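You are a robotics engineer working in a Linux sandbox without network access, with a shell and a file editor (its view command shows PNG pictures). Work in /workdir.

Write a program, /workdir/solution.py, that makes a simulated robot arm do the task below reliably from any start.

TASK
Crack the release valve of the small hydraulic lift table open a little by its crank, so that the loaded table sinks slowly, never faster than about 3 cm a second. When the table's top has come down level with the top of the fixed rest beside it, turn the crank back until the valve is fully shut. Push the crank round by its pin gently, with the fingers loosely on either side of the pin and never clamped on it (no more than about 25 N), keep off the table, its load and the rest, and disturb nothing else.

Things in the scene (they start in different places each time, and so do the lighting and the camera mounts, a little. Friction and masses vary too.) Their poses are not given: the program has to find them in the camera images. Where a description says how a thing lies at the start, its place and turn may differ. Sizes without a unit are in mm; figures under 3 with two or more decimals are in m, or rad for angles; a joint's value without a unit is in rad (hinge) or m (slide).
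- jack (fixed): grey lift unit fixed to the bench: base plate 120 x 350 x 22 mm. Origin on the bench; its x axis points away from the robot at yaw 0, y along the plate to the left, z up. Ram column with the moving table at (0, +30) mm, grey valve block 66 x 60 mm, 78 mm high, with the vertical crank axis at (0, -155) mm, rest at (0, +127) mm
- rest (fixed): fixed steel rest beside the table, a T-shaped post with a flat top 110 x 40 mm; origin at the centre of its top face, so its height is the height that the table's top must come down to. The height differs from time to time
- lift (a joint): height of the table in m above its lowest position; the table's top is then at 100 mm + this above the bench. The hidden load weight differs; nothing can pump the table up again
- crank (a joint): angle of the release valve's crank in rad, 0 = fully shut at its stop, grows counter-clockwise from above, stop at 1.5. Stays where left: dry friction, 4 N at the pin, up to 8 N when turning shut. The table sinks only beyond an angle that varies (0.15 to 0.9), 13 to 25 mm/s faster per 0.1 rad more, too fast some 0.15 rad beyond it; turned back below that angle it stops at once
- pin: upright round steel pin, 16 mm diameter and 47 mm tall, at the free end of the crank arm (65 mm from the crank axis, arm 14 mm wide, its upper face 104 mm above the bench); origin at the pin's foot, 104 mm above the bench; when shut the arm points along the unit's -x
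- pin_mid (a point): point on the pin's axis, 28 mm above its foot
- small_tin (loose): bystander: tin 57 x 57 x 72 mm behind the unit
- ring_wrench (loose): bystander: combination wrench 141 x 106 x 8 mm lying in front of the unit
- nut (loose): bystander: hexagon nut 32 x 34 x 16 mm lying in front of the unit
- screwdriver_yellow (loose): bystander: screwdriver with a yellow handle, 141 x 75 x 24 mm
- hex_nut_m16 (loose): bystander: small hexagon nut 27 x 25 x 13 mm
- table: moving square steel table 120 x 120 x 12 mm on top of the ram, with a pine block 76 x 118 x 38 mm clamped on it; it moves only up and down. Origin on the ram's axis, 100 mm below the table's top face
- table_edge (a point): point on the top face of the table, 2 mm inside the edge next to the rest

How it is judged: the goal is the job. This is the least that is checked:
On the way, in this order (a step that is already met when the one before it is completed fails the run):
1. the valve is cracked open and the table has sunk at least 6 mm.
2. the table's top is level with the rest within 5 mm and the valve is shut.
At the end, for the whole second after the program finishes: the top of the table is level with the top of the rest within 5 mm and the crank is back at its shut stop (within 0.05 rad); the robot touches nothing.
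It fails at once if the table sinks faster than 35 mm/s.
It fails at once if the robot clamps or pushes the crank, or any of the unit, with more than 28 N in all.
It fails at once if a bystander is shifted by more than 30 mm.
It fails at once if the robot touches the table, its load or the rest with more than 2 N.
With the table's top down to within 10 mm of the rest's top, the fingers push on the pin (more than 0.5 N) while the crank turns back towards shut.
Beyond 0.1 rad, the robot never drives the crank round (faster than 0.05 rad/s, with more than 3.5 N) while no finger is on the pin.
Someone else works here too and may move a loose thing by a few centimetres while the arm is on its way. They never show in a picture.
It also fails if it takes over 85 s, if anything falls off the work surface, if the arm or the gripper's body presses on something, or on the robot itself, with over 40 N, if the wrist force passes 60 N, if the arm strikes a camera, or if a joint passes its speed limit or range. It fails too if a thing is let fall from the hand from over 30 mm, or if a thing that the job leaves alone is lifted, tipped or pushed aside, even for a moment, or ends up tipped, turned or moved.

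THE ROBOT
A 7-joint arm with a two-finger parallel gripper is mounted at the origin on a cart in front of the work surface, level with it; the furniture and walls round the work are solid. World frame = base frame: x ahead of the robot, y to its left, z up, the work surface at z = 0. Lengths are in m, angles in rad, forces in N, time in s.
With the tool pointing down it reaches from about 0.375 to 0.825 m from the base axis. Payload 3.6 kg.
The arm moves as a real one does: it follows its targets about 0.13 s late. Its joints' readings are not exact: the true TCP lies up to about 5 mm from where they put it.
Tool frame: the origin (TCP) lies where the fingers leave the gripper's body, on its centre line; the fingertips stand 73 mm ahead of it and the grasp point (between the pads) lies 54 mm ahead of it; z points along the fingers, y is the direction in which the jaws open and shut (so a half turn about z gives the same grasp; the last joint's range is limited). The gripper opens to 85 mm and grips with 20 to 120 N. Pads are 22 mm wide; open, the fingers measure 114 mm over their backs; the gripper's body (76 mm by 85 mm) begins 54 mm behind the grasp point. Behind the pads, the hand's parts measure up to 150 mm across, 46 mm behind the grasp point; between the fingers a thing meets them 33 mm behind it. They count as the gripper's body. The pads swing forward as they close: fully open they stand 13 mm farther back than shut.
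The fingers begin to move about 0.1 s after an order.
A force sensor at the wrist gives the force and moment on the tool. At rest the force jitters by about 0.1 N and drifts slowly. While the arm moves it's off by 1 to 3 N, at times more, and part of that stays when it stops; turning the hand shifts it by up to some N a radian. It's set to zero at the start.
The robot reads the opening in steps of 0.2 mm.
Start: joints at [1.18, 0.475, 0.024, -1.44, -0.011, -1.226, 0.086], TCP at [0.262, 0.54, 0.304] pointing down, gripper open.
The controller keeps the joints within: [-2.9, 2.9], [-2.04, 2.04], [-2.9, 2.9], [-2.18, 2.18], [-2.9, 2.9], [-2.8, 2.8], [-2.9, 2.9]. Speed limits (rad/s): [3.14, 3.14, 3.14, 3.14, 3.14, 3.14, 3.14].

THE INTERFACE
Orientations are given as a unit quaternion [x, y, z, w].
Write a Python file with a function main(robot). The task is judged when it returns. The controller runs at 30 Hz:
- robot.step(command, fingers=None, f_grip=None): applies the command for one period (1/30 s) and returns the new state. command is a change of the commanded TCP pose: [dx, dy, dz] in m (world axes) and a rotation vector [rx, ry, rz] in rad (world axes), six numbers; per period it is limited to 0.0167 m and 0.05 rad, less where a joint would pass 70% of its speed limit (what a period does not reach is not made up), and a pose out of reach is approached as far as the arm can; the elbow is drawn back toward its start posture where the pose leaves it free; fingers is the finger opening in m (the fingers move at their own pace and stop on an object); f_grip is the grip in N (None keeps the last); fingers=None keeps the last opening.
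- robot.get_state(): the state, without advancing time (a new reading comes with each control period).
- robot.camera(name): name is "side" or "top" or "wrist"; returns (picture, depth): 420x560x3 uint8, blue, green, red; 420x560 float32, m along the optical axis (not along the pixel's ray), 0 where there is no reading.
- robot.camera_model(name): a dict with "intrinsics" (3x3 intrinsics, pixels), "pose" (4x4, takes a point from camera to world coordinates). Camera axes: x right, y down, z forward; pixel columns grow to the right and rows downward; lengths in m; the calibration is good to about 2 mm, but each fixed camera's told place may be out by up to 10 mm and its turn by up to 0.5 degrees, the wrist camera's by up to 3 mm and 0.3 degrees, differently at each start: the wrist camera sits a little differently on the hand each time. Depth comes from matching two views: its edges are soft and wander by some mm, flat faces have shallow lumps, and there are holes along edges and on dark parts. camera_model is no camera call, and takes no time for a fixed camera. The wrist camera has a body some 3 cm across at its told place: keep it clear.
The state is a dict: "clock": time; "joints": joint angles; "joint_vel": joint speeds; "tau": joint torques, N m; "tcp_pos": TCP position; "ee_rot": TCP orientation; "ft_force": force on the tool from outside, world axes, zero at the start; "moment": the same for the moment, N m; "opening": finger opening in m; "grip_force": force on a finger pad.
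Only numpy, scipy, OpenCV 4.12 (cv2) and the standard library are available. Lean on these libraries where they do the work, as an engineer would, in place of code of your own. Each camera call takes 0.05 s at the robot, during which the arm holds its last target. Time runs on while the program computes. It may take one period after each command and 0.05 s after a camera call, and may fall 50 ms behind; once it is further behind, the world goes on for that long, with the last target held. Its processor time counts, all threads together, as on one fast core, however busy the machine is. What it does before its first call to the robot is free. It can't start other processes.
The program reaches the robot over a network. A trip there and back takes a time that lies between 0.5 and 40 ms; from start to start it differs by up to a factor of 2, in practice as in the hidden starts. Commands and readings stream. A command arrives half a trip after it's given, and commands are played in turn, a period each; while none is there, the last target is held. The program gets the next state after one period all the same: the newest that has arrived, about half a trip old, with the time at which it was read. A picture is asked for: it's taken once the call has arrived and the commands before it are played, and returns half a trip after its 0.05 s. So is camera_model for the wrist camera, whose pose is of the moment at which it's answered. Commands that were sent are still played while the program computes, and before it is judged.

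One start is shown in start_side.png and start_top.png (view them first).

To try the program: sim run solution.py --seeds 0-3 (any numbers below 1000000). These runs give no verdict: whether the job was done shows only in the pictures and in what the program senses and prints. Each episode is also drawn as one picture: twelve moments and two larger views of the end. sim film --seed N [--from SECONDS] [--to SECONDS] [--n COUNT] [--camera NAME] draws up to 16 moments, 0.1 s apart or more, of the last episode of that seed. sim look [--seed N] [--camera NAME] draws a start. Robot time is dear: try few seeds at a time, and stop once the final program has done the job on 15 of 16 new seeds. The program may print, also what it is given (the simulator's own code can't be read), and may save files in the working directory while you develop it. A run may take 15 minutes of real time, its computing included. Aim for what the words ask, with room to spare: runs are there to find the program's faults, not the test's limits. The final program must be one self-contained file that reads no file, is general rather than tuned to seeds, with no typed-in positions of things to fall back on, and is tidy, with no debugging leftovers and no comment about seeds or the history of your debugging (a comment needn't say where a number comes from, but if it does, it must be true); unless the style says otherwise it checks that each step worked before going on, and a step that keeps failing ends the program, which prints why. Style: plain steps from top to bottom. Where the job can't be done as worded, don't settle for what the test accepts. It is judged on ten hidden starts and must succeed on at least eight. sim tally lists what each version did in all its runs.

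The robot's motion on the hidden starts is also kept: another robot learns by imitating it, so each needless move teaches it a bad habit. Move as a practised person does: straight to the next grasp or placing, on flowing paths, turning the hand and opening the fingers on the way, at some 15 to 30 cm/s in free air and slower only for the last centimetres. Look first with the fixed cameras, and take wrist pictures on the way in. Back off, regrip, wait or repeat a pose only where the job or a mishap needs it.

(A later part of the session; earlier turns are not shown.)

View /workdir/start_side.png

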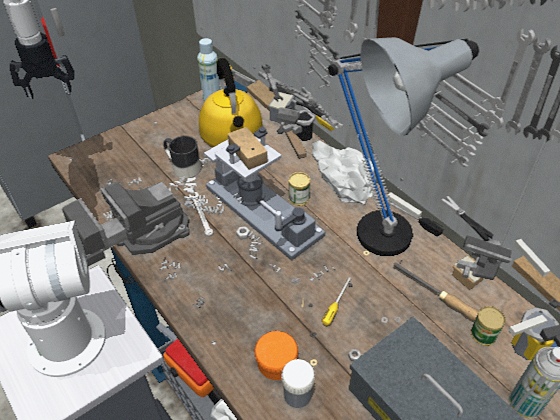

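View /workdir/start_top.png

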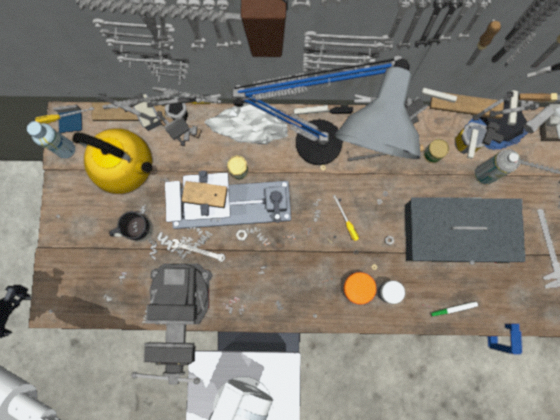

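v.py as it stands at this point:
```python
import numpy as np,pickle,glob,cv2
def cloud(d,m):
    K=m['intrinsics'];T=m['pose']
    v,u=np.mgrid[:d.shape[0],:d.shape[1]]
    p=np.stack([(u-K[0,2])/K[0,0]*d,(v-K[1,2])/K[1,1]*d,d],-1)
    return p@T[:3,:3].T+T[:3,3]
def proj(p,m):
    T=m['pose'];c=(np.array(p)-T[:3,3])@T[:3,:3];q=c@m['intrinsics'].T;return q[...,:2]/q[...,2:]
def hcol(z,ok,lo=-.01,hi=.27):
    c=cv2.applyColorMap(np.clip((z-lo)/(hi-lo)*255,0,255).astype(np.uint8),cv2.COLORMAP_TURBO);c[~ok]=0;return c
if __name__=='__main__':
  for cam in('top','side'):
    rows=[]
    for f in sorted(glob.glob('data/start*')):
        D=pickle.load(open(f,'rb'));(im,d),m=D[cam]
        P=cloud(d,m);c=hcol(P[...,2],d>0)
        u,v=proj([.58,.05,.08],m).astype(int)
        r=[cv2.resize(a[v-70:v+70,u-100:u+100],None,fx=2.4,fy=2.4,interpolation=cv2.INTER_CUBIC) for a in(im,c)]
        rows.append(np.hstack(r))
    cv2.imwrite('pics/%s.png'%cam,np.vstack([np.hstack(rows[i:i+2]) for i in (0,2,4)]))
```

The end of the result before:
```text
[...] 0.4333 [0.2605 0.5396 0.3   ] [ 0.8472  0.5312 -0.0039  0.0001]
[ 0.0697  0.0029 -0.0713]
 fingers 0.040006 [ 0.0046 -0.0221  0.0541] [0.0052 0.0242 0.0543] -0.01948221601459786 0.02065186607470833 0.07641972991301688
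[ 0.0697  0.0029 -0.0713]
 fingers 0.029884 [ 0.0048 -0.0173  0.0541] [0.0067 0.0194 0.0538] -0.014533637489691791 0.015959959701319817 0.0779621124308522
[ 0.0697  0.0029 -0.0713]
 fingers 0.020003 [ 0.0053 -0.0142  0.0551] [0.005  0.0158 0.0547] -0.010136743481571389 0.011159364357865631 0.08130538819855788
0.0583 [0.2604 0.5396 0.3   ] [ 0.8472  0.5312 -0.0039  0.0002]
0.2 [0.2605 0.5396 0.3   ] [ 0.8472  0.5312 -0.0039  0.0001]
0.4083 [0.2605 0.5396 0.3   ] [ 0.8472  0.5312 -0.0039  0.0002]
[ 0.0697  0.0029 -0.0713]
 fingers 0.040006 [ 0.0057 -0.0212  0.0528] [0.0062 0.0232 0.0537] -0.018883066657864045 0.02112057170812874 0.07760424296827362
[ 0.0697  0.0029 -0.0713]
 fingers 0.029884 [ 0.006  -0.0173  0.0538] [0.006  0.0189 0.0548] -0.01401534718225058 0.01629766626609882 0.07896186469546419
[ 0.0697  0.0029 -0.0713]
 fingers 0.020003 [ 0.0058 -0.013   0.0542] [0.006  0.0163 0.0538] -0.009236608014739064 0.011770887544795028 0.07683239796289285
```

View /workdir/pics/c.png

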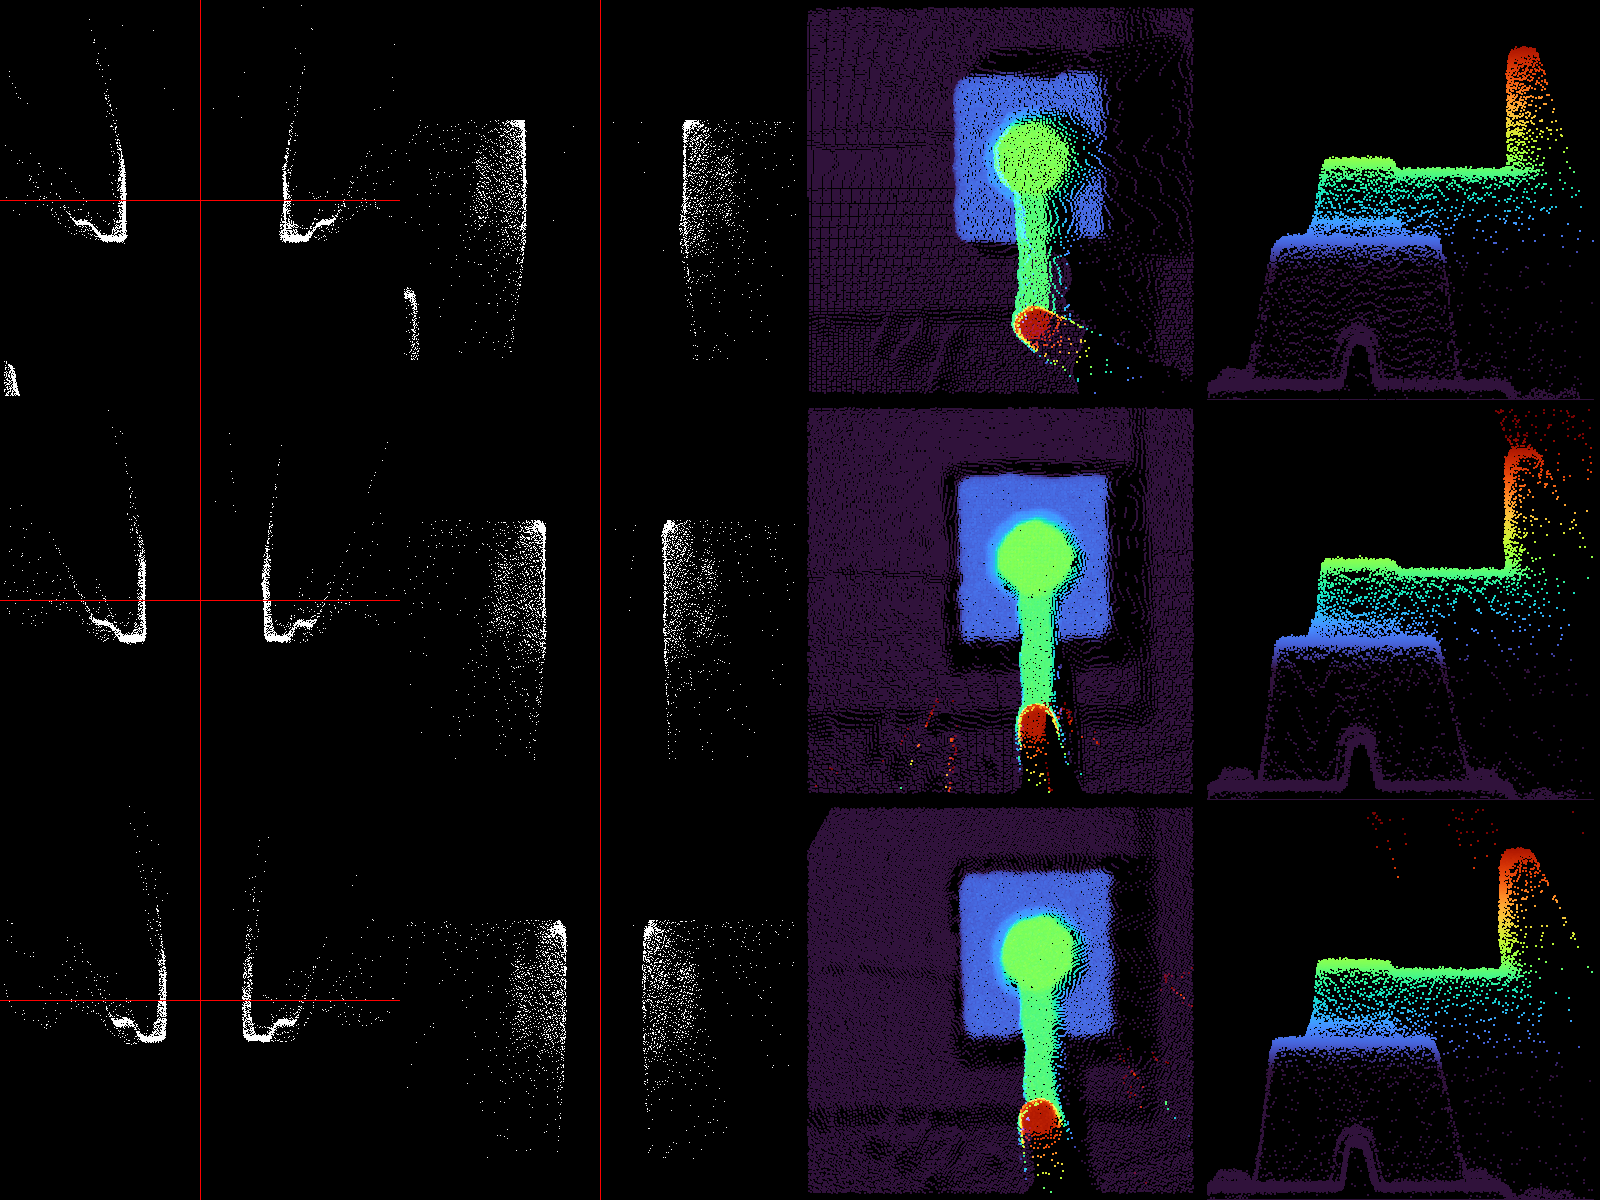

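```bash
cd /workdir; cat > solution.py <<'E'
"""Lower the hydraulic lift table to the height of its rest by the crank of the release valve.

The top camera finds the unit. On the way in, the wrist camera measures how far the table stands
above the rest and where the crank is. The side camera then follows the table as it sinks.
"""
import cv2
import numpy as np
from scipy import ndimage, signal
from scipy.interpolate import CubicHermiteSpline
from scipy.spatial.transform import Rotation

cv2.setNumThreads(1)

PERIOD = 1 / 30
ARM_LAG = 0.13

# The unit, in its own frame (m).
TABLE_Y, REST_Y, AXIS_Y = 0.030, 0.127, -0.155
CRANK_RADIUS, PIN_DIAMETER = 0.065, 0.016
VALVE_TOP, PIN_TOP, LOAD_HEIGHT = 0.078, 0.151, 0.038

# The hand on the crank.
FINGER_LENGTH = 0.073
FINGER_OVERLAP = 0.030      # the fingertips reach this far below the pin's top
OPENING = 0.024             # leaves play on either side of the pin
PLAY = (OPENING - PIN_DIAMETER) / CRANK_RADIUS   # as a crank angle, from pad to pad
FORCE_LIMIT = 20.0


class StepFailed(Exception):
    """A step did not work; the message says why."""


def turn(yaw):
    return Rotation.from_euler("z", yaw).as_matrix()


def pointing_down(yaw):
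    return Rotation.from_euler("xz", [np.pi, yaw])


class Frame:
    """An upright frame on the bench."""

    def __init__(self, origin, yaw):
        self.origin, self.yaw = np.asarray(origin, float), yaw

    def to_world(self, *point):
        return self.origin + turn(self.yaw) @ point

    def from_world(self, points):
        return (points - self.origin) @ turn(self.yaw)


def back_project(depth, intrinsics, pose, stride=1):
    """One point per pixel, NaN where there is no reading."""
    rows, cols = np.mgrid[:depth.shape[0]:stride, :depth.shape[1]:stride]
    z = depth[::stride, ::stride]
    z = np.where(z > 0, z, np.nan)
    rays = np.dstack([cols, rows, np.ones_like(cols)]) @ np.linalg.inv(intrinsics).T
    return (rays * z[..., None]) @ pose[:3, :3].T + pose[:3, 3]


class Arm:
    """Keeps the commanded pose, as [x, y, z, yaw] with the hand pointing down."""

    def __init__(self, robot):
        self.robot = robot
        self.state = robot.get_state()
        self.rotation = Rotation.from_quat(self.state["ee_rot"])
        x_axis = self.rotation.as_matrix()[:, 0]
        self.pose = np.r_[self.state["tcp_pos"], np.arctan2(x_axis[1], x_axis[0])]
        self.velocity = np.zeros(4)
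        self.force_zero = np.zeros(3)
        self.wrist_intrinsics = robot.camera_model("wrist")["intrinsics"]

    @property
    def force(self):
        return self.state["ft_force"] - self.force_zero

    def step(self, pose, fingers=None):
        change = pose - self.pose
        self.state = self.robot.step(np.r_[change[:3], 0, 0, change[3]], fingers=fingers)
        self.pose = np.array(pose)
        if np.linalg.norm(self.force) > FORCE_LIMIT:
            raise StepFailed("the hand met an unexpected force")

    def glide(self, pose, duration, end_velocity=(0, 0, 0, 0), fingers=None):
        count = round(duration / PERIOD)
        times = np.arange(count + 1) * PERIOD
        path = CubicHermiteSpline([0, times[-1]], [self.pose, pose], [self.velocity, end_velocity])
        for point in path(times[1:]):
            self.step(point, fingers)
        self.velocity = np.array(end_velocity, float)

    def hold(self, duration):
        for _ in range(round(duration / PERIOD)):
            self.step(self.pose)

    def wrist_cloud(self):
        _, depth = self.robot.camera("wrist")
        model = self.robot.camera_model("wrist")
        self.state = self.robot.get_state()
        return back_project(depth, model["intrinsics"], model["pose"], stride=2)


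# ---------------------------------------------------------------- seeing

CELL = 0.006
SEARCH_X = np.arange(0.20, 0.90, CELL)
SEARCH_Y = np.arange(-0.60, 0.60, CELL)
TEMPLATE_AXIS = np.arange(-36, 37) * CELL
HEIGHT_CAP = 0.11           # the table and the rest are taller than this at any setting


def unit_template(yaw):
    """The unit's capped height map, and the area in which it is compared."""
    grid = np.dstack(np.meshgrid(TEMPLATE_AXIS, TEMPLATE_AXIS, indexing="ij")) @ turn(yaw)[:2, :2]

    def box(centre, size):
        margin = np.array(size) / 2 - np.abs(grid - centre)
        return np.clip(margin / CELL + 0.5, 0, 1).prod(axis=2)

    height = np.max([0.022 * box((0, 0), (0.120, 0.350)),
                     VALVE_TOP * box((0, AXIS_Y), (0.066, 0.060)),
                     0.104 * box((-0.030, AXIS_Y), (0.085, 0.014)),
                     HEIGHT_CAP * box((0, TABLE_Y), (0.120, 0.120)),
                     HEIGHT_CAP * box((0, REST_Y), (0.110, 0.040))], axis=0)
    return height.astype(np.float32), box((-0.005, -0.015), (0.160, 0.380)).astype(np.float32)


TEMPLATES = {yaw: unit_template(yaw) for yaw in np.radians(np.arange(-50, 51, 2))}


def find_unit(cloud):
    """Match the unit's height map with the top camera's; the frame is good to a centimetre or two."""
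    points = cloud[np.abs(cloud[..., 2] - 0.13) < 0.17]
    edges = [np.r_[axis, axis[-1] + CELL] - CELL / 2 for axis in (SEARCH_X, SEARCH_Y)]
    count = np.histogram2d(*points[:, :2].T, edges)[0]
    total = np.histogram2d(*points[:, :2].T, edges, weights=points[:, 2])[0]
    seen = (count > 0).astype(np.float32)
    height = total / np.maximum(count, 1)
    bench = np.median(height[(count > 0) & (np.abs(height) < 0.03)])
    height = np.clip(height - bench, 0, HEIGHT_CAP).astype(np.float32) * seen

    def correlate(image, kernel):
        return cv2.matchTemplate(image, kernel, cv2.TM_CCORR)

    fits = []
    for yaw, (model, area) in TEMPLATES.items():
        weight = correlate(seen, area)
        error = (correlate(height ** 2, area) - 2 * correlate(height, area * model)
                 + correlate(seen, area * model ** 2)) / np.maximum(weight, 1)
        error[weight < 0.6 * area.sum()] = np.inf
        cell = np.array(np.unravel_index(error.argmin(), error.shape))
        fits.append((error.min(), yaw, *(cell + len(TEMPLATE_AXIS) // 2)))
    error, yaw, i, j = min(fits)
    print("unit", np.sqrt(error), SEARCH_X[i], SEARCH_Y[j], np.degrees(yaw))
    if np.sqrt(error) > 0.025:
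        raise StepFailed("the top camera does not show the lift unit")
    return Frame([SEARCH_X[i], SEARCH_Y[j], 0], yaw)


def flat_levels(cloud, region, least_pixels):
    """Heights of the horizontal faces in a region of a wrist cloud, lowest first."""
    z = cloud[..., 2]
    slope = np.hypot(*np.gradient(z))
    heights = z[region & (slope < 0.001)]
    counts, edges = np.histogram(heights, np.arange(0.06, 0.32, 0.001))
    peaks, _ = signal.find_peaks(np.convolve(counts, np.ones(3), "same"), height=least_pixels, distance=5)
    return [np.median(heights[np.abs(heights - edges[p] - 0.0005) < 0.003]) for p in peaks]


def measure_rest_and_table(cloud, unit):
    """Heights of the rest's top and of the table's top."""
    x, y, z = np.moveaxis(unit.from_world(cloud), 2, 0)
    levels = flat_levels(cloud, (np.abs(x) < 0.08) & (y > -0.02) & (y < 0.18) & (z > 0.09), 120)
    print("levels", np.round(levels, 4))
    if len(levels) < 2:
        raise StepFailed("the wrist camera does not show the rest and the table")
    rest, table = levels[:2]
    if np.nanmedian(y[np.abs(z - rest) < 0.002]) < np.nanmedian(y[np.abs(z - table) < 0.002]):
        pass
    return rest, table


def locate_crank(cloud, unit):
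    """A frame on the crank axis at the height of the pin's top, with the pin along its -x."""
    x, y, z = np.moveaxis(unit.from_world(cloud), 2, 0)
    near = np.hypot(x, y - AXIS_Y) < 0.05
    levels = flat_levels(cloud, near & (z < 0.12), 60)
    hub = cloud[near & (np.abs(z - levels[-1]) < 0.0015)]
    axis = hub[:, :2].mean(axis=0)
    radius = np.linalg.norm(cloud[..., :2] - axis, axis=2)
    top = levels[0] - VALVE_TOP + PIN_TOP
    pin = cloud[(np.abs(radius - CRANK_RADIUS) < 0.012) & (np.abs(z - top) < 0.004) & (x < -0.03)]
    dx, dy = axis - np.median(pin[:, :2], axis=0)
    print("crank", np.round(levels, 4), len(hub), len(pin), np.hypot(dx, dy), axis, np.degrees(np.arctan2(dy, dx)))
    return Frame([*axis, top], np.arctan2(dy, dx))


class TableWatch:
    """Measures how far the table has sunk by aligning its first picture with a fixed camera's newest."""

    def __init__(self, robot, name):
        self.robot, self.name = robot, name
        model = robot.camera_model(name)
        self.intrinsics, self.pose = model["intrinsics"], model["pose"]
        self.first_picture, self.first_depth = robot.camera(name)
        self.times, self.drops = [], []

    def project(self, points):
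        local = (points - self.pose[:3, 3]) @ self.pose[:3, :3]
        return (local @ self.intrinsics.T)[:, :2] / local[:, 2:], local[:, 2]

    def edges(self, picture):
        log = cv2.GaussianBlur(np.log(picture[self.window].astype(np.float32) + 15), (0, 0), 0.8)
        return np.dstack([cv2.Sobel(log, cv2.CV_32F, 1, 0, scale=1 / 8), cv2.Sobel(log, cv2.CV_32F, 0, 1, scale=1 / 8)])

    def learn(self, unit, table_height):
        cloud = back_project(self.first_depth, self.intrinsics, self.pose)
        x, y, z = np.moveaxis(unit.from_world(cloud), 2, 0)
        distance = np.hypot(x, y - TABLE_Y)
        z = z - np.median(z[(distance < 0.3) & (np.abs(z) < 0.03)])
        mask = (distance < 0.12) & (z > table_height - 0.02)
        labels, _ = ndimage.label(ndimage.binary_closing(mask, iterations=2))
        blob = labels == np.bincount(labels[mask & (labels > 0)]).argmax()
        mask &= ndimage.binary_erosion(ndimage.binary_fill_holes(blob), iterations=2)
        rows, cols = np.nonzero(mask)
        self.corner = np.array([cols.min() - 15, rows.min() - 15])
        self.window = np.s_[self.corner[1]:rows.max() + 45, self.corner[0]:cols.max() + 15]
        self.points = cloud[mask]
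        self.template = self.edges(self.first_picture)[rows - self.corner[1], cols - self.corner[0]]

    def align(self, picture, depth, guess):
        edges = self.edges(picture)
        pixels, distance = self.project(self.points - (0, 0, guess))
        flow = (self.project(self.points - (0, 0, guess + 0.001))[0] - pixels) / 0.001
        pixels -= self.corner
        depth = depth[self.window]
        hidden = ndimage.binary_dilation((depth > 0) & (depth < distance.min() - 0.05), iterations=4)
        visible = ~hidden[tuple(np.round(pixels[:, ::-1]).astype(int).T)]
        shifts = np.arange(-10, 11) * 0.0005
        places = (pixels[visible] + shifts[:, None, None] * flow[visible]).astype(np.float32)
        sampled = np.dstack([cv2.remap(edges[..., c:c + 3], places, None, cv2.INTER_CUBIC) for c in (0, 3)])
        squared = ((sampled - self.template[visible]) ** 2).sum(axis=2)
        cost = np.log1p(squared / 0.04 ** 2).mean(axis=1)
        k = np.clip(cost.argmin(), 2, len(shifts) - 3)
        a, b, _ = np.polyfit(shifts[k - 2:k + 3], cost[k - 2:k + 3], 2)
        self.quality = (visible.sum(), cost.min())
        return guess + (np.clip(-b / (2 * a), shifts[k - 2], shifts[k + 2]) if a > 0 else shifts[cost.argmin()])

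    def look(self):
        picture, depth = self.robot.camera(self.name)
        self.times.append(self.robot.get_state()["clock"])
        self.drops.append(self.align(picture, depth, self.drops[-1] if self.drops else 0.0))
        return self.drops[-1]

    def speed(self, span):
        times, drops = np.array(self.times), np.array(self.drops)
        recent = times > times[-1] - span
        return np.polyfit(times[recent], drops[recent], 1)[0]


# ---------------------------------------------------------------- the job

def hand_pose(crank, angle, lift=0.0):
    """The pose with the fingers centred on the pin's place at a crank angle."""
    pin = crank.to_world(-CRANK_RADIUS * np.cos(angle), -CRANK_RADIUS * np.sin(angle),
                         FINGER_LENGTH - FINGER_OVERLAP + lift)
    return np.r_[pin, crank.yaw + angle]


def lower_table(robot):
    arm = Arm(robot)
    top_model = robot.camera_model("top")
    unit = find_unit(back_project(robot.camera("top")[1], top_model["intrinsics"], top_model["pose"]))
    watch = TableWatch(robot, "side")
    along = turn(unit.yaw)

    arm.glide(np.r_[unit.to_world(-0.125, 0.10, 0.31), unit.yaw + 0.35], 2.2,
              np.r_[along @ (0.04, -0.20, 0), -0.3], fingers=0.034)
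    rest, table = measure_rest_and_table(arm.wrist_cloud(), unit)
    arm.glide(np.r_[unit.to_world(-0.08, -0.125, 0.28), unit.yaw], 1.2, np.r_[along @ (0.02, -0.06, -0.05), 0])
    crank = locate_crank(arm.wrist_cloud(), unit)
    arm.glide(hand_pose(crank, 0, 0.06), 0.7)
    arm.hold(0.5)
    crank = locate_crank(arm.wrist_cloud(), unit)
    arm.pose[:3] = arm.state["tcp_pos"]
    arm.glide(hand_pose(crank, 0), 1.0)
    arm.step(arm.pose, OPENING)
    arm.hold(0.4)
    arm.force_zero = arm.state["ft_force"]

    watch.learn(unit, table)
    zero = np.mean([watch.look() for _ in range(3)])
    print("zero", zero, watch.quality)
    angle = 0.0
    while watch.look() - zero < 0.001:
        for _ in range(2):
            angle += 0.005
            arm.step(hand_pose(crank, angle))
        if angle > 1.2:
            raise StepFailed("no sinking")
    print("open", angle, arm.state["clock"])
    for _ in range(5):
        watch.look()
    while watch.look() + watch.speed(0.7) * 0.45 < table - rest:
        robot.camera("top")
        arm.hold(PERIOD)
        if arm.state["clock"] > 45:
            break
    print("shut", watch.drops[-1], watch.speed(0.7), arm.state["clock"])
    while angle > -0.2:
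        angle -= PERIOD * (0.6 if angle > 0.05 else 0.1)
        arm.step(hand_pose(crank, angle))
        if arm.force @ turn(crank.yaw + angle)[:, 1] < -12:
            break
    print("stop", angle, arm.force)
    arm.hold(0.3)
    arm.glide(hand_pose(crank, 0), 0.3, fingers=0.034)
    print("left", table - rest - watch.look(), table - rest - watch.look())
    robot.camera("top")
    arm.glide(hand_pose(crank, 0, 0.07), 0.8)
    return arm, unit


def main(robot):
    try:
        return lower_table(robot)
    except StepFailed as failure:
        print("Stopped:", failure)
E
cat > devtail.py <<'E'

# ---- development wrapper
import pickle, os
class Tap:
    def __init__(s,r): s.r=r;s.log=[]
    def get_state(s): return s.r.get_state()
    def step(s,c,fingers=None,f_grip=None):
        st=s.r.step(c,fingers=fingers,f_grip=f_grip);s.log.append(('step',np.array(c),st));return st
    def camera(s,n):
        a=s.r.get_state();im=s.r.camera(n);s.log.append(('cam',n,im,a,s.r.get_state()));return im
    def camera_model(s,n):
        m=s.r.camera_model(n);s.log.append(('model',n,m,s.r.get_state()));return m
_main=main
_find=find_unit
_unit=[]
def find_unit(*a):
    _unit.append(_find(*a));return _unit[-1]
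def main(robot):
    t=Tap(robot)
    try:
        _main(t)
        print('END',robot.get_state()['clock'])
        unit=_unit[0]
        s=robot.get_state();p=s['tcp_pos'].copy();X=Rotation.from_quat(s['ee_rot']).as_matrix()[:,0];yw=np.arctan2(X[1],X[0])
        for q,y2,n in ((unit.to_world(-.09,-.11,.30),unit.yaw,22),(unit.to_world(-.10,.08,.31),unit.yaw,30)):
            for k in np.diff(.5-.5*np.cos(np.linspace(0,np.pi,n))): robot.step(np.r_[(q-p)*k,0,0,(y2-yw)*k])
            p,yw=q,y2
            for k in range(10): robot.step(np.zeros(6))
            d=t.camera('wrist')[1];m=t.camera_model('wrist');U=unit.from_world(back_project(d,m['intrinsics'],m['pose']))
            x,y,z=np.moveaxis(U,2,0)
            if n==22:
                z0=np.median(z[(np.hypot(x,y-AXIS_Y)<.04)&(abs(z-.078)<.01)])
                k=(np.hypot(x,y-AXIS_Y)<.07)&(abs(z-z0)<.002);r=cv2.minAreaRect(U[k][:,:2].astype(np.float32))
                k=(np.hypot(x,y-AXIS_Y)<.1)&(abs(z-z0-.073)<.004)&(x<-.03);v=np.array(r[0])-np.median(U[k][:,:2],0)
                print('TRUTH crank angle %.3f'%(np.arctan2(v[1],v[0])-np.radians((r[2]+45)%90-45)))
        ok=(abs(x)<.06)&(z>.09)
        zr=np.median(z[ok&(abs(y-.13)<.012)]);b=z[ok&(y>.0)&(y<.07)]
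        h,e=np.histogram(b,np.arange(zr-.02,zr+.02,.001));zt=np.median(b[abs(b-e[h.argmax()]-.0005)<.002])
        print('TRUTH table-rest %.1f mm'%((zt-zr)*1000))
    finally:
        tag='%.3f_%.3f'%tuple(_unit[0].origin[:2]) if _unit else str(os.getpid())
        pickle.dump(t.log,open('data/run_%s.pkl'%tag,'wb'));print('log',tag)
E
cat > t1.py <<'E'
from v import *
import solution as S,time
for f in sorted(glob.glob('data/start*')):
    D=pickle.load(open(f,'rb'));(im,d),m=D['top'];t=time.process_time()
    u=S.find_unit(S.back_project(d,m['intrinsics'],m['pose']));print(time.process_time()-t)
for f in glob.glob('data/ex_*'):
    log,_=pickle.load(open(f,'rb'));C=lambda i,s=2:S.back_project(log[i][1][1],log[i][2]['intrinsics'],log[i][2]['pose'],s)
    u=S.find_unit(C(0,1));r,tb=S.measure_rest_and_table(C(10),u)
    for i in(12,13,14,24): c=S.locate_crank(C(i),u);print(u.from_world(c.origin))
    for n,a,bs in(('side',3,(4,5,20,21,22,27,28)),('top',0,(1,2,16,17,18,25,26))):
        class R:
            camera_model=lambda s,n:log[a][2]
            camera=lambda s,n:log[a][1]
        w=S.TableWatch(R(),n);w.learn(u,tb);t=time.process_time()
        print(n,len(w.points),[(round(float(w.align(*log[b][1],0))*1000,2),int(w.quality[0]),round(float(w.quality[1]),2)) for b in bs],(time.process_time()-t)/7)
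E
python3 t1.py
```

```text
unit 0.019775255 0.5600000000000003 0.0480000000000006 -16.0
0.4387842749999997
unit 0.019974865 0.5900000000000003 0.04200000000000059 -16.0
0.2522400229999997
unit 0.019512147 0.5600000000000003 0.0480000000000006 4.0
0.21981941299999974
unit 0.017948268 0.5660000000000003 0.012000000000000566 -4.0
0.21449372599999972
unit 0.018417759 0.5900000000000003 0.06000000000000061 -16.0
0.21514602500000013
unit 0.02033064 0.5840000000000003 0.04200000000000059 -12.000000000000002
0.18657279800000026
unit 0.019775255 0.5600000000000003 0.0480000000000006 -16.0
levels [0.125  0.1763 0.2145 0.2213 0.2284]
crank [0.0792 0.1091] 356 89 0.06432714034080102 [ 0.50580389 -0.11189948] -16.669548472958024
[-0.00802238 -0.16864372  0.15216486]
crank [0.079  0.1092] 366 98 0.06367331248391413 [ 0.50532823 -0.11191634] -16.606722683916345
[-0.00847496 -0.16879104  0.15202638]
crank [0.0785 0.1085] 479 110 0.06252987050566539 [ 0.50557944 -0.11280265] -16.781223933154692
[-0.00798918 -0.16957377  0.15152773]
crank [0.0783 0.1082] 454 142 0.0628794914053039 [ 0.50698346 -0.1145154 ] -15.846788099248705
[-0.00616745 -0.17083317  0.15126948]
side 1375 [(-0.01, 1375, 0.06), (-0.01, 1375, 0.05), (0.0, 138, 1.91), (-0.02, 98, 1.22), (-0.01, 173, 1.98), (0.02, 831, 0.28), (0.04, 850, 0.29)] 0.006362647142857091
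top 1437 [(0.01, 1437, 0.03), (0.01, 1437, 0.03), (-0.39, 910, 0.12), (0.06, 797, 0.04), (-0.06, 814, 0.04), (0.05, 1437, 0.04), (0.07, 1437, 0.04)] 0.00871207957142861
unit 0.019974865 0.5900000000000003 0.04200000000000059 -16.0
levels [0.1366 0.1825 0.2202 0.2271 0.2341]
crank [0.0812 0.1111] 368 92 0.06305456958578799 [ 0.52799608 -0.1114609 ] -17.612925927483566
[-0.01730244 -0.16460668  0.1541839 ]
crank [0.0811 0.111 ] 374 99 0.06292039596102225 [ 0.5280057  -0.11150365] -17.512566357403973
[-0.01728141 -0.16464512  0.15411763]
crank [0.0809 0.1108] 468 113 0.06166207578741718 [ 0.5277877  -0.11327611] -18.169766706254567
[-0.0170024  -0.16640901  0.15385962]
crank [0.0806 0.1105] 450 151 0.06239727561108802 [ 0.52919547 -0.11474272] -17.951407831663378
[-0.01524492 -0.16743078  0.15356762]
side 1440 [(-0.01, 1440, 0.08), (-0.01, 1440, 0.09), (0.05, 85, 0.48), (-0.01, 108, 0.99), (0.07, 79, 0.7), (-0.02, 976, 0.2), (0.0, 949, 0.2)] 0.007289330571428491
top 1391 [(0.03, 1391, 0.03), (0.07, 1391, 0.03), (-0.42, 974, 0.23), (-0.18, 905, 0.12), (-0.45, 943, 0.15), (0.05, 1391, 0.03), (0.06, 1391, 0.04)] 0.009357235285714083
```

```bash
cd /workdir; sed -e 's/TableWatch(robot, "side")/TableWatch(robot, "top"); robot.camera("side"); robot.camera_model("side")/' -e 's/^\( *\)robot.camera("top")$/\1robot.camera("side")/' -e 's/^        if angle > 1.2:/        robot.camera("side")\n&/' -e 's/zero < 0.001/zero < 0.002/' solution.py > dev.py; cat devtail.py >> dev.py; sim run dev.py --seeds 0,1,3
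```

```text
seed 0: stopped at 34.68 s: the program stopped with an error, or used up its computing time (34.68 s, 0.08 s of it while the program computed)
  peaks (forces smoothed over 0.04 s; joint_speed as a share of its limit): {'wrist_N': 12.65, 'joint_speed': 0.27}
  printed:
    Traceback (most recent call last):
      File "/workdir/dev.py", line 375, in main
        pickle.dump(t.log,open('data/run_%s.pkl'%tag,'wb'));print('log',tag)
        ~~~~~~~~~~~^^^^^^^^^^^^^^^^^^^^^^^^^^^^^^^^^^^^^^^^
    OSError: [Errno 27] File too large
    unit 0.020401185 0.5900000000000003 0.04200000000000059 -16.0
    levels [0.1369 0.1827 0.2204 0.2273 0.2342]
    crank [0.0779 0.1076] 366 91 0.06250087749041201 [ 0.52727881 -0.11754215] -17.670990526659253
    crank [0.0816 0.1115] 473 131 0.062335794927143924 [ 0.52795562 -0.11364493] -16.614520563470098
    zero -2.9485381230090536e-05 (np.int64(1254), np.float32(0.046561748))
    open 0.7800000000000006 22.8583
    shut 0.04340276431107518 0.012906907782496976 26.8083
    stop -0.20333333333333292 [-4.54219634 -7.75475409  5.4931617 ]
    left -0.0025690838035360153 -0.0032021561605107413
    END 32.1583
    TRUTH crank angle 0.053
    TRUTH table-rest -2.6 mm
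seed 1: stopped at 28.96 s: the program stopped with an error, or used up its computing time (28.96 s, 0.17 s of it while the program computed)
  peaks (forces smoothed over 0.04 s; joint_speed as a share of its limit): {'wrist_N': 54.11, 'joint_speed': 0.25}
  printed:
    Traceback (most recent call last):
      File "/workdir/dev.py", line 375, in main
        pickle.dump(t.log,open('data/run_%s.pkl'%tag,'wb'));print('log',tag)
        ~~~~~~~~~~~^^^^^^^^^^^^^^^^^^^^^^^^^^^^^^^^^^^^^^^^
    OSError: [Errno 27] File too large
    unit 0.019059984 0.5600000000000003 0.0540000000000006 4.0
    levels [0.1402 0.1786 0.2164]
    crank [0.0773 0.1071] 395 100 0.06386178486029022 [ 0.57406101 -0.12805572] 3.1080506438376494
    crank [0.08 0.11] 474 129 0.06257919806698166 [ 0.57105091 -0.12283235] 4.084915838327868
    zero -0.00010856082427926133 (np.int64(1254), np.float32(0.18420915))
    open 0.6300000000000004 19.8333
    shut 0.03396120036283674 0.011864965640382641 22.75
    stop -0.1999999999999996 [  6.75822615 -13.24511454  -5.02999875]
    Stopped: the hand met an unexpected force
    END 26.3917
    TRUTH crank angle -0.003
    TRUTH table-rest -1.0 mm
seed 3: stopped at 37.37 s: the program stopped with an error, or used up its computing time (37.37 s, 0.1 s of it while the program computed)
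  peaks (forces smoothed over 0.04 s; joint_speed as a share of its limit): {'wrist_N': 15.98, 'joint_speed': 0.26}
  printed:
    Traceback (most recent call last):
      File "/workdir/dev.py", line 375, in main
        pickle.dump(t.log,open('data/run_%s.pkl'%tag,'wb'));print('log',tag)
        ~~~~~~~~~~~^^^^^^^^^^^^^^^^^^^^^^^^^^^^^^^^^^^^^^^^
    OSError: [Errno 27] File too large
    unit 0.019379532 0.5660000000000003 0.012000000000000566 -6.000000000000001
    levels [0.1327 0.1795 0.2175 0.2245 0.2316]
    crank [0.0771 0.1073] 389 101 0.06359653697742323 [ 0.55138277 -0.14316502] -4.860390193418406
    crank [0.0802 0.1102] 459 137 0.06279158451046606 [ 0.54981937 -0.13710242] -3.6813650470939474
    zero 3.411643347975883e-05 (np.int64(1222), np.float32(0.052349694))
    open 0.9200000000000007 25.5417
    shut 0.04276546021622719 0.010292990795935507 29.275
    stop -0.20333333333333292 [ 1.7221945  -8.80607514 -6.63022742]
    left -0.0009310485484561037 -0.0034843116194301638
    END 34.85
    TRUTH crank angle -0.013
    TRUTH table-rest -1.7 mm
seed 0 drawn, picture: /workdir/pics/film_11_0.png
seed 1 drawn, picture: /workdir/pics/film_11_1.png
seed 3 drawn, picture: /workdir/pics/film_11_3.png
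3 run
```

```bash
cd /workdir; ls -la data; df -h . | tail -1; cat > rec.py <<'E'
import pickle,glob
for f in glob.glob('data/run_*'):
    u=pickle._Unpickler(open(f,'rb'))
    try: u.load()
    except Exception as e:
        st=u.metastack+[u.stack];L=[]
        for s in st:
            for x in s:
                if isinstance(x,list): L+=x
                elif isinstance(x,tuple) and len(x)>2 and isinstance(x[0],str): L.append(x)
        print(f,len(L),L[-1][-1]['clock'])
        pickle.dump(L,open(f.replace('run_','part_'),'wb'))
E
python3 rec.py
```

View /workdir/pics/film_11_1.png

```text
total 318896
drwxr-xr-x 2 agent agent     4096 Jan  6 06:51 .
drwxr-xr-x 4 agent agent     4096 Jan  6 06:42 ..
-rw-r--r-- 1 agent agent 47772256 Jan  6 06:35 ex_0.560_0.048.pkl
-rw-r--r-- 1 agent agent 47772256 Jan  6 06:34 ex_0.588_0.044.pkl
-rw-r--r-- 1 agent agent 67108864 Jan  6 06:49 run_0.560_0.054.pkl
-rw-r--r-- 1 agent agent 67108864 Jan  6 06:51 run_0.566_0.012.pkl
-rw-r--r-- 1 agent agent 67108864 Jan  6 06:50 run_0.590_0.042.pkl
-rw-r--r-- 1 agent agent  4941157 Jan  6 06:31 start0_881.pkl
-rw-r--r-- 1 agent agent  4941157 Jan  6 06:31 start1_878.pkl
-rw-r--r-- 1 agent agent  4941157 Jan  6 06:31 start2_877.pkl
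-rw-r--r-- 1 agent agent  4941157 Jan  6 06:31 start3_879.pkl
-rw-r--r-- 1 agent agent  4941157 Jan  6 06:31 start4_913.pkl
-rw-r--r-- 1 agent agent  4941157 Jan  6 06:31 start5_916.pkl
/dev/vda        252G  2.3G   79G   3% /
data/run_0.560_0.054.pkl 260 10.1
data/run_0.590_0.042.pkl 260 10.05
data/run_0.566_0.012.pkl 260 10.0167
```

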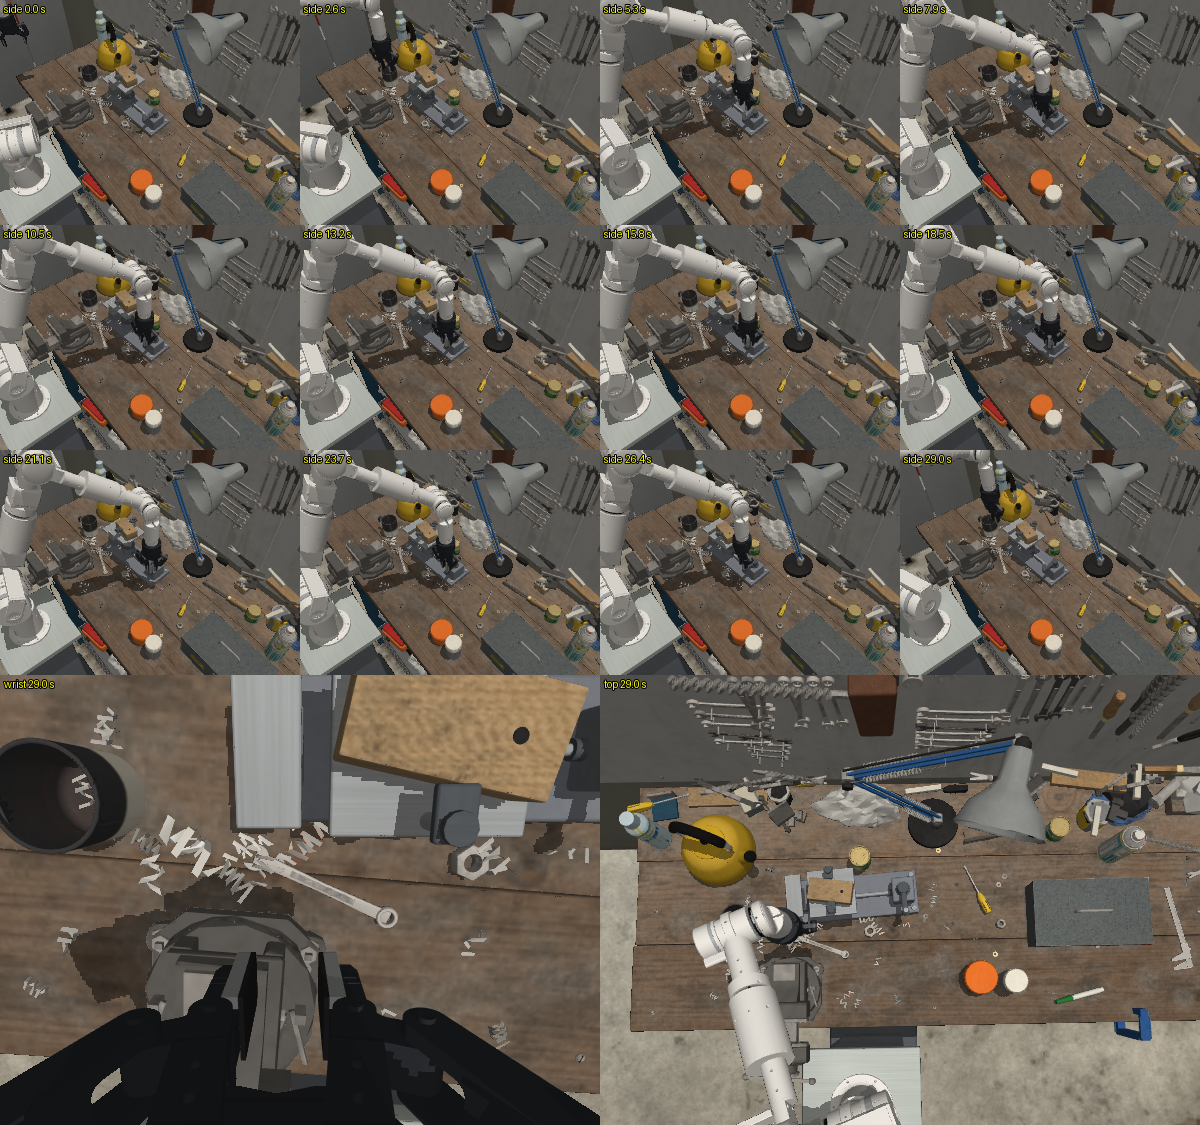

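```bash
cd /workdir; rm data/run_*; cat > a1.py <<'E'
from v import *
import sys
from scipy.spatial.transform import Rotation as Rot
np.set_printoptions(precision=2,suppress=True,linewidth=200)
L=pickle.load(open('data/part_0.590_0.042.pkl','rb'))
c=np.array([.26046,.53956,.30004]);k=0
for l in L:
    s=l[-1]
    if l[0]=='step':
        c=c+l[1][:3];k+=1
        if k<12 or k%4==0 or 100<k<112: print('%.3f'%s['clock'],c*1000,(s['tcp_pos']-c)*1000,s['ft_force'],round(s['opening']*1000,1))
    elif s['clock']<8: print(l[0],l[1],l[3]['clock'] if l[0]=='cam' else '',s['clock'],s['tcp_pos']*1000, l[2]['pose'][:3,3]*1000-(s['tcp_pos']+Rot.from_quat(s['ee_rot']).apply([.0697,.0029,-.0713]))*1000 if l[0]=='model' else '')
E
python3 a1.py
```

```text
model wrist  0.0083 [260.45 539.57 300.05] [-0.   -0.03  0.02]
model top  0.0083 [260.45 539.57 300.05] [  53.39 -686.06 1181.44]
cam top 0.0083 0.0833 [260.46 539.57 300.04] 
model top  0.1667 [260.45 539.56 300.02] [  53.4  -686.06 1181.47]
cam top 0.1667 0.2333 [260.44 539.56 300.  ] 
cam side 0.2333 0.3083 [260.46 539.55 300.01] 
model side  0.3083 [260.46 539.55 300.01] [ -301.09 -1395.9    732.63]
0.342 [260.63 539.41 300.05] [-0.18  0.14 -0.02] [-0.17 -0.07 -0.05] 85.3
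0.375 [261.13 538.97 300.07] [-0.67  0.58 -0.04] [-0.12 -0.13  0.01] 85.3
0.408 [261.96 538.24 300.1 ] [-1.51  1.32 -0.1 ] [-0.24 -0.22 -0.11] 85.3
0.442 [263.09 537.22 300.15] [-2.65  2.35 -0.12] [-0.25 -0.11  0.06] 84.1
0.475 [264.53 535.93 300.2 ] [-4.02  3.58 -0.18] [-0.08 -0.14 -0.49] 79.8
0.508 [266.25 534.37 300.27] [-5.55  4.98 -0.2 ] [-0.28  0.05 -0.38] 75.4
0.542 [268.26 532.55 300.35] [-7.27  6.58 -0.18] [-0.28 -0.03 -0.53] 70.9
0.575 [270.53 530.47 300.44] [-9.18  8.36 -0.03] [-0.44  0.38 -1.13] 66.3
0.608 [273.07 528.13 300.54] [-10.84  10.18   0.43] [-1.93  0.76 -0.14] 61.5
0.642 [275.84 525.55 300.66] [-11.31  11.33   0.89] [-0.64  1.32  0.16] 56.6
0.675 [278.86 522.73 300.78] [-11.6   11.9    1.24] [-1.06  0.52 -0.14] 51.6
0.708 [282.1  519.67 300.91] [-12.03  12.54   1.51] [-1.02  0.09 -0.09] 46.5
0.842 [297.12 505.23 301.51] [-14.27  15.36   2.38] [-0.39 -0.1  -0.17] 34.0
0.975 [314.9  487.51 302.23] [-16.35  18.17   2.82] [-0.84  0.15 -0.51] 34.0
1.108 [334.76 466.91 303.03] [-18.17  20.89   2.98] [ 0.06  0.6  -0.59] 34.0
1.242 [356.02 443.8  303.89] [-19.57  23.41   3.  ] [-0.58  0.69 -0.34] 34.0
1.375 [377.99 418.57 304.79] [-20.37  25.63   2.98] [ 0.01  1.01 -1.21] 34.0
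1.508 [400.01 391.6  305.69] [-20.51  27.48   2.97] [ 0.88  0.41 -0.62] 34.0
1.642 [421.37 363.28 306.58] [-19.95  28.91   3.  ] [1.01 0.05 0.97] 34.0
1.775 [441.41 333.98 307.41] [-18.7   29.93   3.05] [ 0.24  0.69 -0.59] 34.0
1.908 [459.44 304.09 308.17] [-16.72  30.56   3.12] [ 1.02 -0.55 -0.23] 34.0
2.042 [474.78 274.   308.84] [-14.04  30.76   3.2 ] [ 1.47 -0.03 -0.57] 34.0
2.175 [486.74 244.09 309.38] [-10.56  30.15   3.32] [ 0.04 -0.24 -0.29] 34.0
2.308 [494.64 214.73 309.76] [-5.87 28.18  3.46] [0.97 0.26 0.57] 34.0
2.442 [497.81 186.32 309.96] [-0.29 24.76  3.67] [ 1.15 -0.45 -0.92] 34.0
cam wrist 2.5083 2.575 [500.2  183.47 313.85] 
model wrist  2.5917 [500.19 180.49 313.95] [-0.03  0.    0.02]
2.658 [496.24 158.68 309.9 ] [ 2.87 14.48  4.23] [ 0.75 -1.24 -0.33] 34.0
2.792 [493.63 129.17 309.16] [ 3.16 32.6   4.38] [ 0.14  2.84 -0.66] 34.0
2.925 [490.79  98.33 307.68] [ 4.14 33.29  5.35] [ 1.79 -0.73 -0.47] 34.0
3.058 [487.9   67.31 305.45] [ 4.56 32.88  6.21] [ 1.39 -0.65  0.38] 34.0
3.192 [485.12  37.23 302.49] [ 4.55 31.89  7.01] [ 0.77 -1.43  0.09] 34.0
3.325 [482.63   9.22 298.79] [ 4.3  29.86  7.79] [ 1.58 -1.77 -0.49] 34.0
3.458 [480.6  -15.58 294.34] [ 3.86 26.31  8.56] [ 0.81 -0.64  0.17] 34.0
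3.592 [479.2  -36.03 289.16] [ 3.02 20.14 10.12] [ 0.72 -0.64 -0.43] 34.0
3.725 [478.59 -51.02 283.23] [ 1.63 12.98 12.52] [ 0.24 -1.09 -0.24] 34.0
3.758 [478.59 -53.78 281.64] [ 1.31 11.14 12.82] [ 1.1  -1.52  0.3 ] 34.0
3.792 [478.64 -56.1  279.99] [ 0.98  9.32 12.95] [ 0.75 -2.2   0.13] 34.0
cam wrist 3.7917 3.8667 [479.44 -53.44 289.02] 
model wrist  3.8833 [479.41 -54.43 288.23] [-0.02  0.01  0.03]
3.917 [478.64 -58.29 278.31] [0.78 2.53 8.69] [ 0.88 -1.47 -0.95] 34.0
3.950 [478.45 -60.62 276.6 ] [1.1  4.17 9.48] [ 0.6  -0.86 -0.29] 34.0
3.983 [478.1  -63.06 274.87] [ 1.68  6.03 10.25] [ 0.62 -0.85  0.3 ] 34.0
4.017 [477.62 -65.59 273.15] [ 2.31  7.96 10.75] [ 0.61 -0.4   0.21] 34.0
4.050 [477.   -68.18 271.42] [ 2.98  9.89 11.02] [ 0.95 -0.81 -0.09] 34.0
4.083 [476.28 -70.82 269.72] [ 3.64 11.84 11.1 ] [ 1.06 -1.25 -0.09] 34.0
4.117 [475.48 -73.47 268.05] [ 4.29 13.7  11.05] [ 1.29  0.03 -0.11] 34.0
4.150 [474.6  -76.11 266.41] [ 4.84 14.2  10.91] [ 1.2  -0.45 -0.3 ] 34.0
4.183 [473.67 -78.71 264.83] [ 5.18 13.75 10.75] [ 1.11 -1.64 -0.34] 34.0
4.217 [472.72 -81.25 263.31] [ 5.35 13.27 10.56] [ 1.37 -1.44  0.15] 34.0
4.350 [468.93 -90.27 258.08] [ 5.51 10.87  9.31] [ 0.82 -1.61 -0.98] 34.0
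4.483 [466.12 -96.27 254.75] [4.36 6.39 7.42] [ 0.82 -0.76 -0.39] 34.0
4.617 [465.35 -97.81 253.92] [ 1.78 -0.72  4.8 ] [ 0.26 -2.03 -0.28] 34.0
4.750 [465.35 -97.81 253.92] [ 1.3  -1.03  2.8 ] [ 0.72 -1.43 -0.14] 34.0
4.883 [465.35 -97.81 253.92] [ 1.41 -0.28  2.07] [ 0.8  -1.19 -0.32] 34.0
5.017 [465.35 -97.81 253.92] [1.52 0.17 2.76] [ 0.71 -1.23 -0.43] 34.0
cam wrist 5.0833 5.1583 [466.88 -97.47 257.28] 
model wrist  5.175 [466.89 -97.46 257.33] [-0.03  0.01  0.02]
5.242 [465.33 -97.78 253.16] [1.55 0.31 4.33] [ 0.65 -1.36 -0.16] 34.0
5.375 [465.22 -97.56 247.7 ] [1.68 0.13 8.75] [ 0.74 -1.   -0.1 ] 34.0
5.508 [465.03 -97.19 238.43] [ 1.75 -0.09 14.46] [ 0.69 -1.56  0.45] 34.0
5.642 [464.8  -96.73 227.03] [ 1.79 -0.23 16.76] [ 0.45 -1.14 -0.12] 34.0
5.775 [464.56 -96.25 215.2 ] [ 1.78 -0.46 16.67] [ 0.87 -1.41 -0.02] 34.0
5.908 [464.34 -95.83 204.65] [ 1.74 -0.55 15.11] [ 1.08 -1.51 -0.04] 34.0
6.042 [464.19 -95.53 197.07] [ 1.65 -0.28 12.05] [ 1.1  -1.15 -0.16] 34.0
6.175 [464.13 -95.41 194.17] [ 1.52 -0.    7.46] [ 0.81 -1.14 -0.02] 34.0
6.308 [464.13 -95.41 194.17] [1.49 0.41 4.36] [ 0.79 -1.19 -0.47] 32.5
6.442 [464.13 -95.41 194.17] [1.52 0.49 3.64] [ 0.93 -1.03 -0.25] 24.1
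6.575 [464.13 -95.41 194.17] [1.46 0.38 3.12] [ 0.84 -1.11 -0.19] 24.1
cam top 6.6083 6.675 [465.54 -95.09 196.95] 
cam top 6.675 6.75 [465.51 -95.12 196.79] 
cam top 6.75 6.8167 [465.5  -95.14 196.74] 
cam top 6.8167 6.8833 [465.49 -95.15 196.72] 
cam side 6.95 7.025 [465.48 -95.22 197.18] 
cam top 7.025 7.0917 [465.46 -95.5  197.44] 
7.125 [463.86 -96.34 194.17] [1.6  0.75 3.38] [ 0.63 -1.01 -0.09] 24.1
cam side 7.1583 7.2333 [465.4  -95.87 197.77] 
cam top 7.2333 7.3 [465.32 -96.18 197.87] 
cam side 7.3667 7.4333 [465.23 -96.51 197.94] 
cam top 7.4333 7.5083 [465.13 -96.86 197.98] 
7.542 [463.52 -97.6  194.17] [1.61 0.66 3.83] [ 1.27 -0.75 -0.3 ] 24.1
cam side 7.575 7.6417 [465.07 -97.16 197.99] 
cam top 7.6417 7.7167 [464.98 -97.48 198.  ] 
cam side 7.7833 7.85 [465.   -97.48 198.  ] 
cam top 7.85 7.9167 [465.   -97.53 197.98] 
7.950 [463.2  -98.86 194.17] [1.82 1.33 3.83] [ 1.43 -0.43 -0.34] 24.1
8.367 [ 462.91 -100.13  194.17] [1.87 2.27 3.82] [ 0.94 -0.47  0.07] 24.1
8.783 [ 462.65 -101.4   194.17] [1.26 0.74 3.82] [ 1.22  0.01 -0.28] 24.1
9.192 [ 462.41 -102.68  194.17] [1.26 0.67 3.8 ] [ 0.24 -0.12  0.15] 24.1
9.608 [ 462.19 -103.96  194.17] [1.46 0.67 3.78] [ 0.3   0.13 -0.24] 24.1
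10.017 [ 462.01 -105.25  194.17] [1.54 0.64 3.81] [-0.2   0.03 -0.43] 24.1
```

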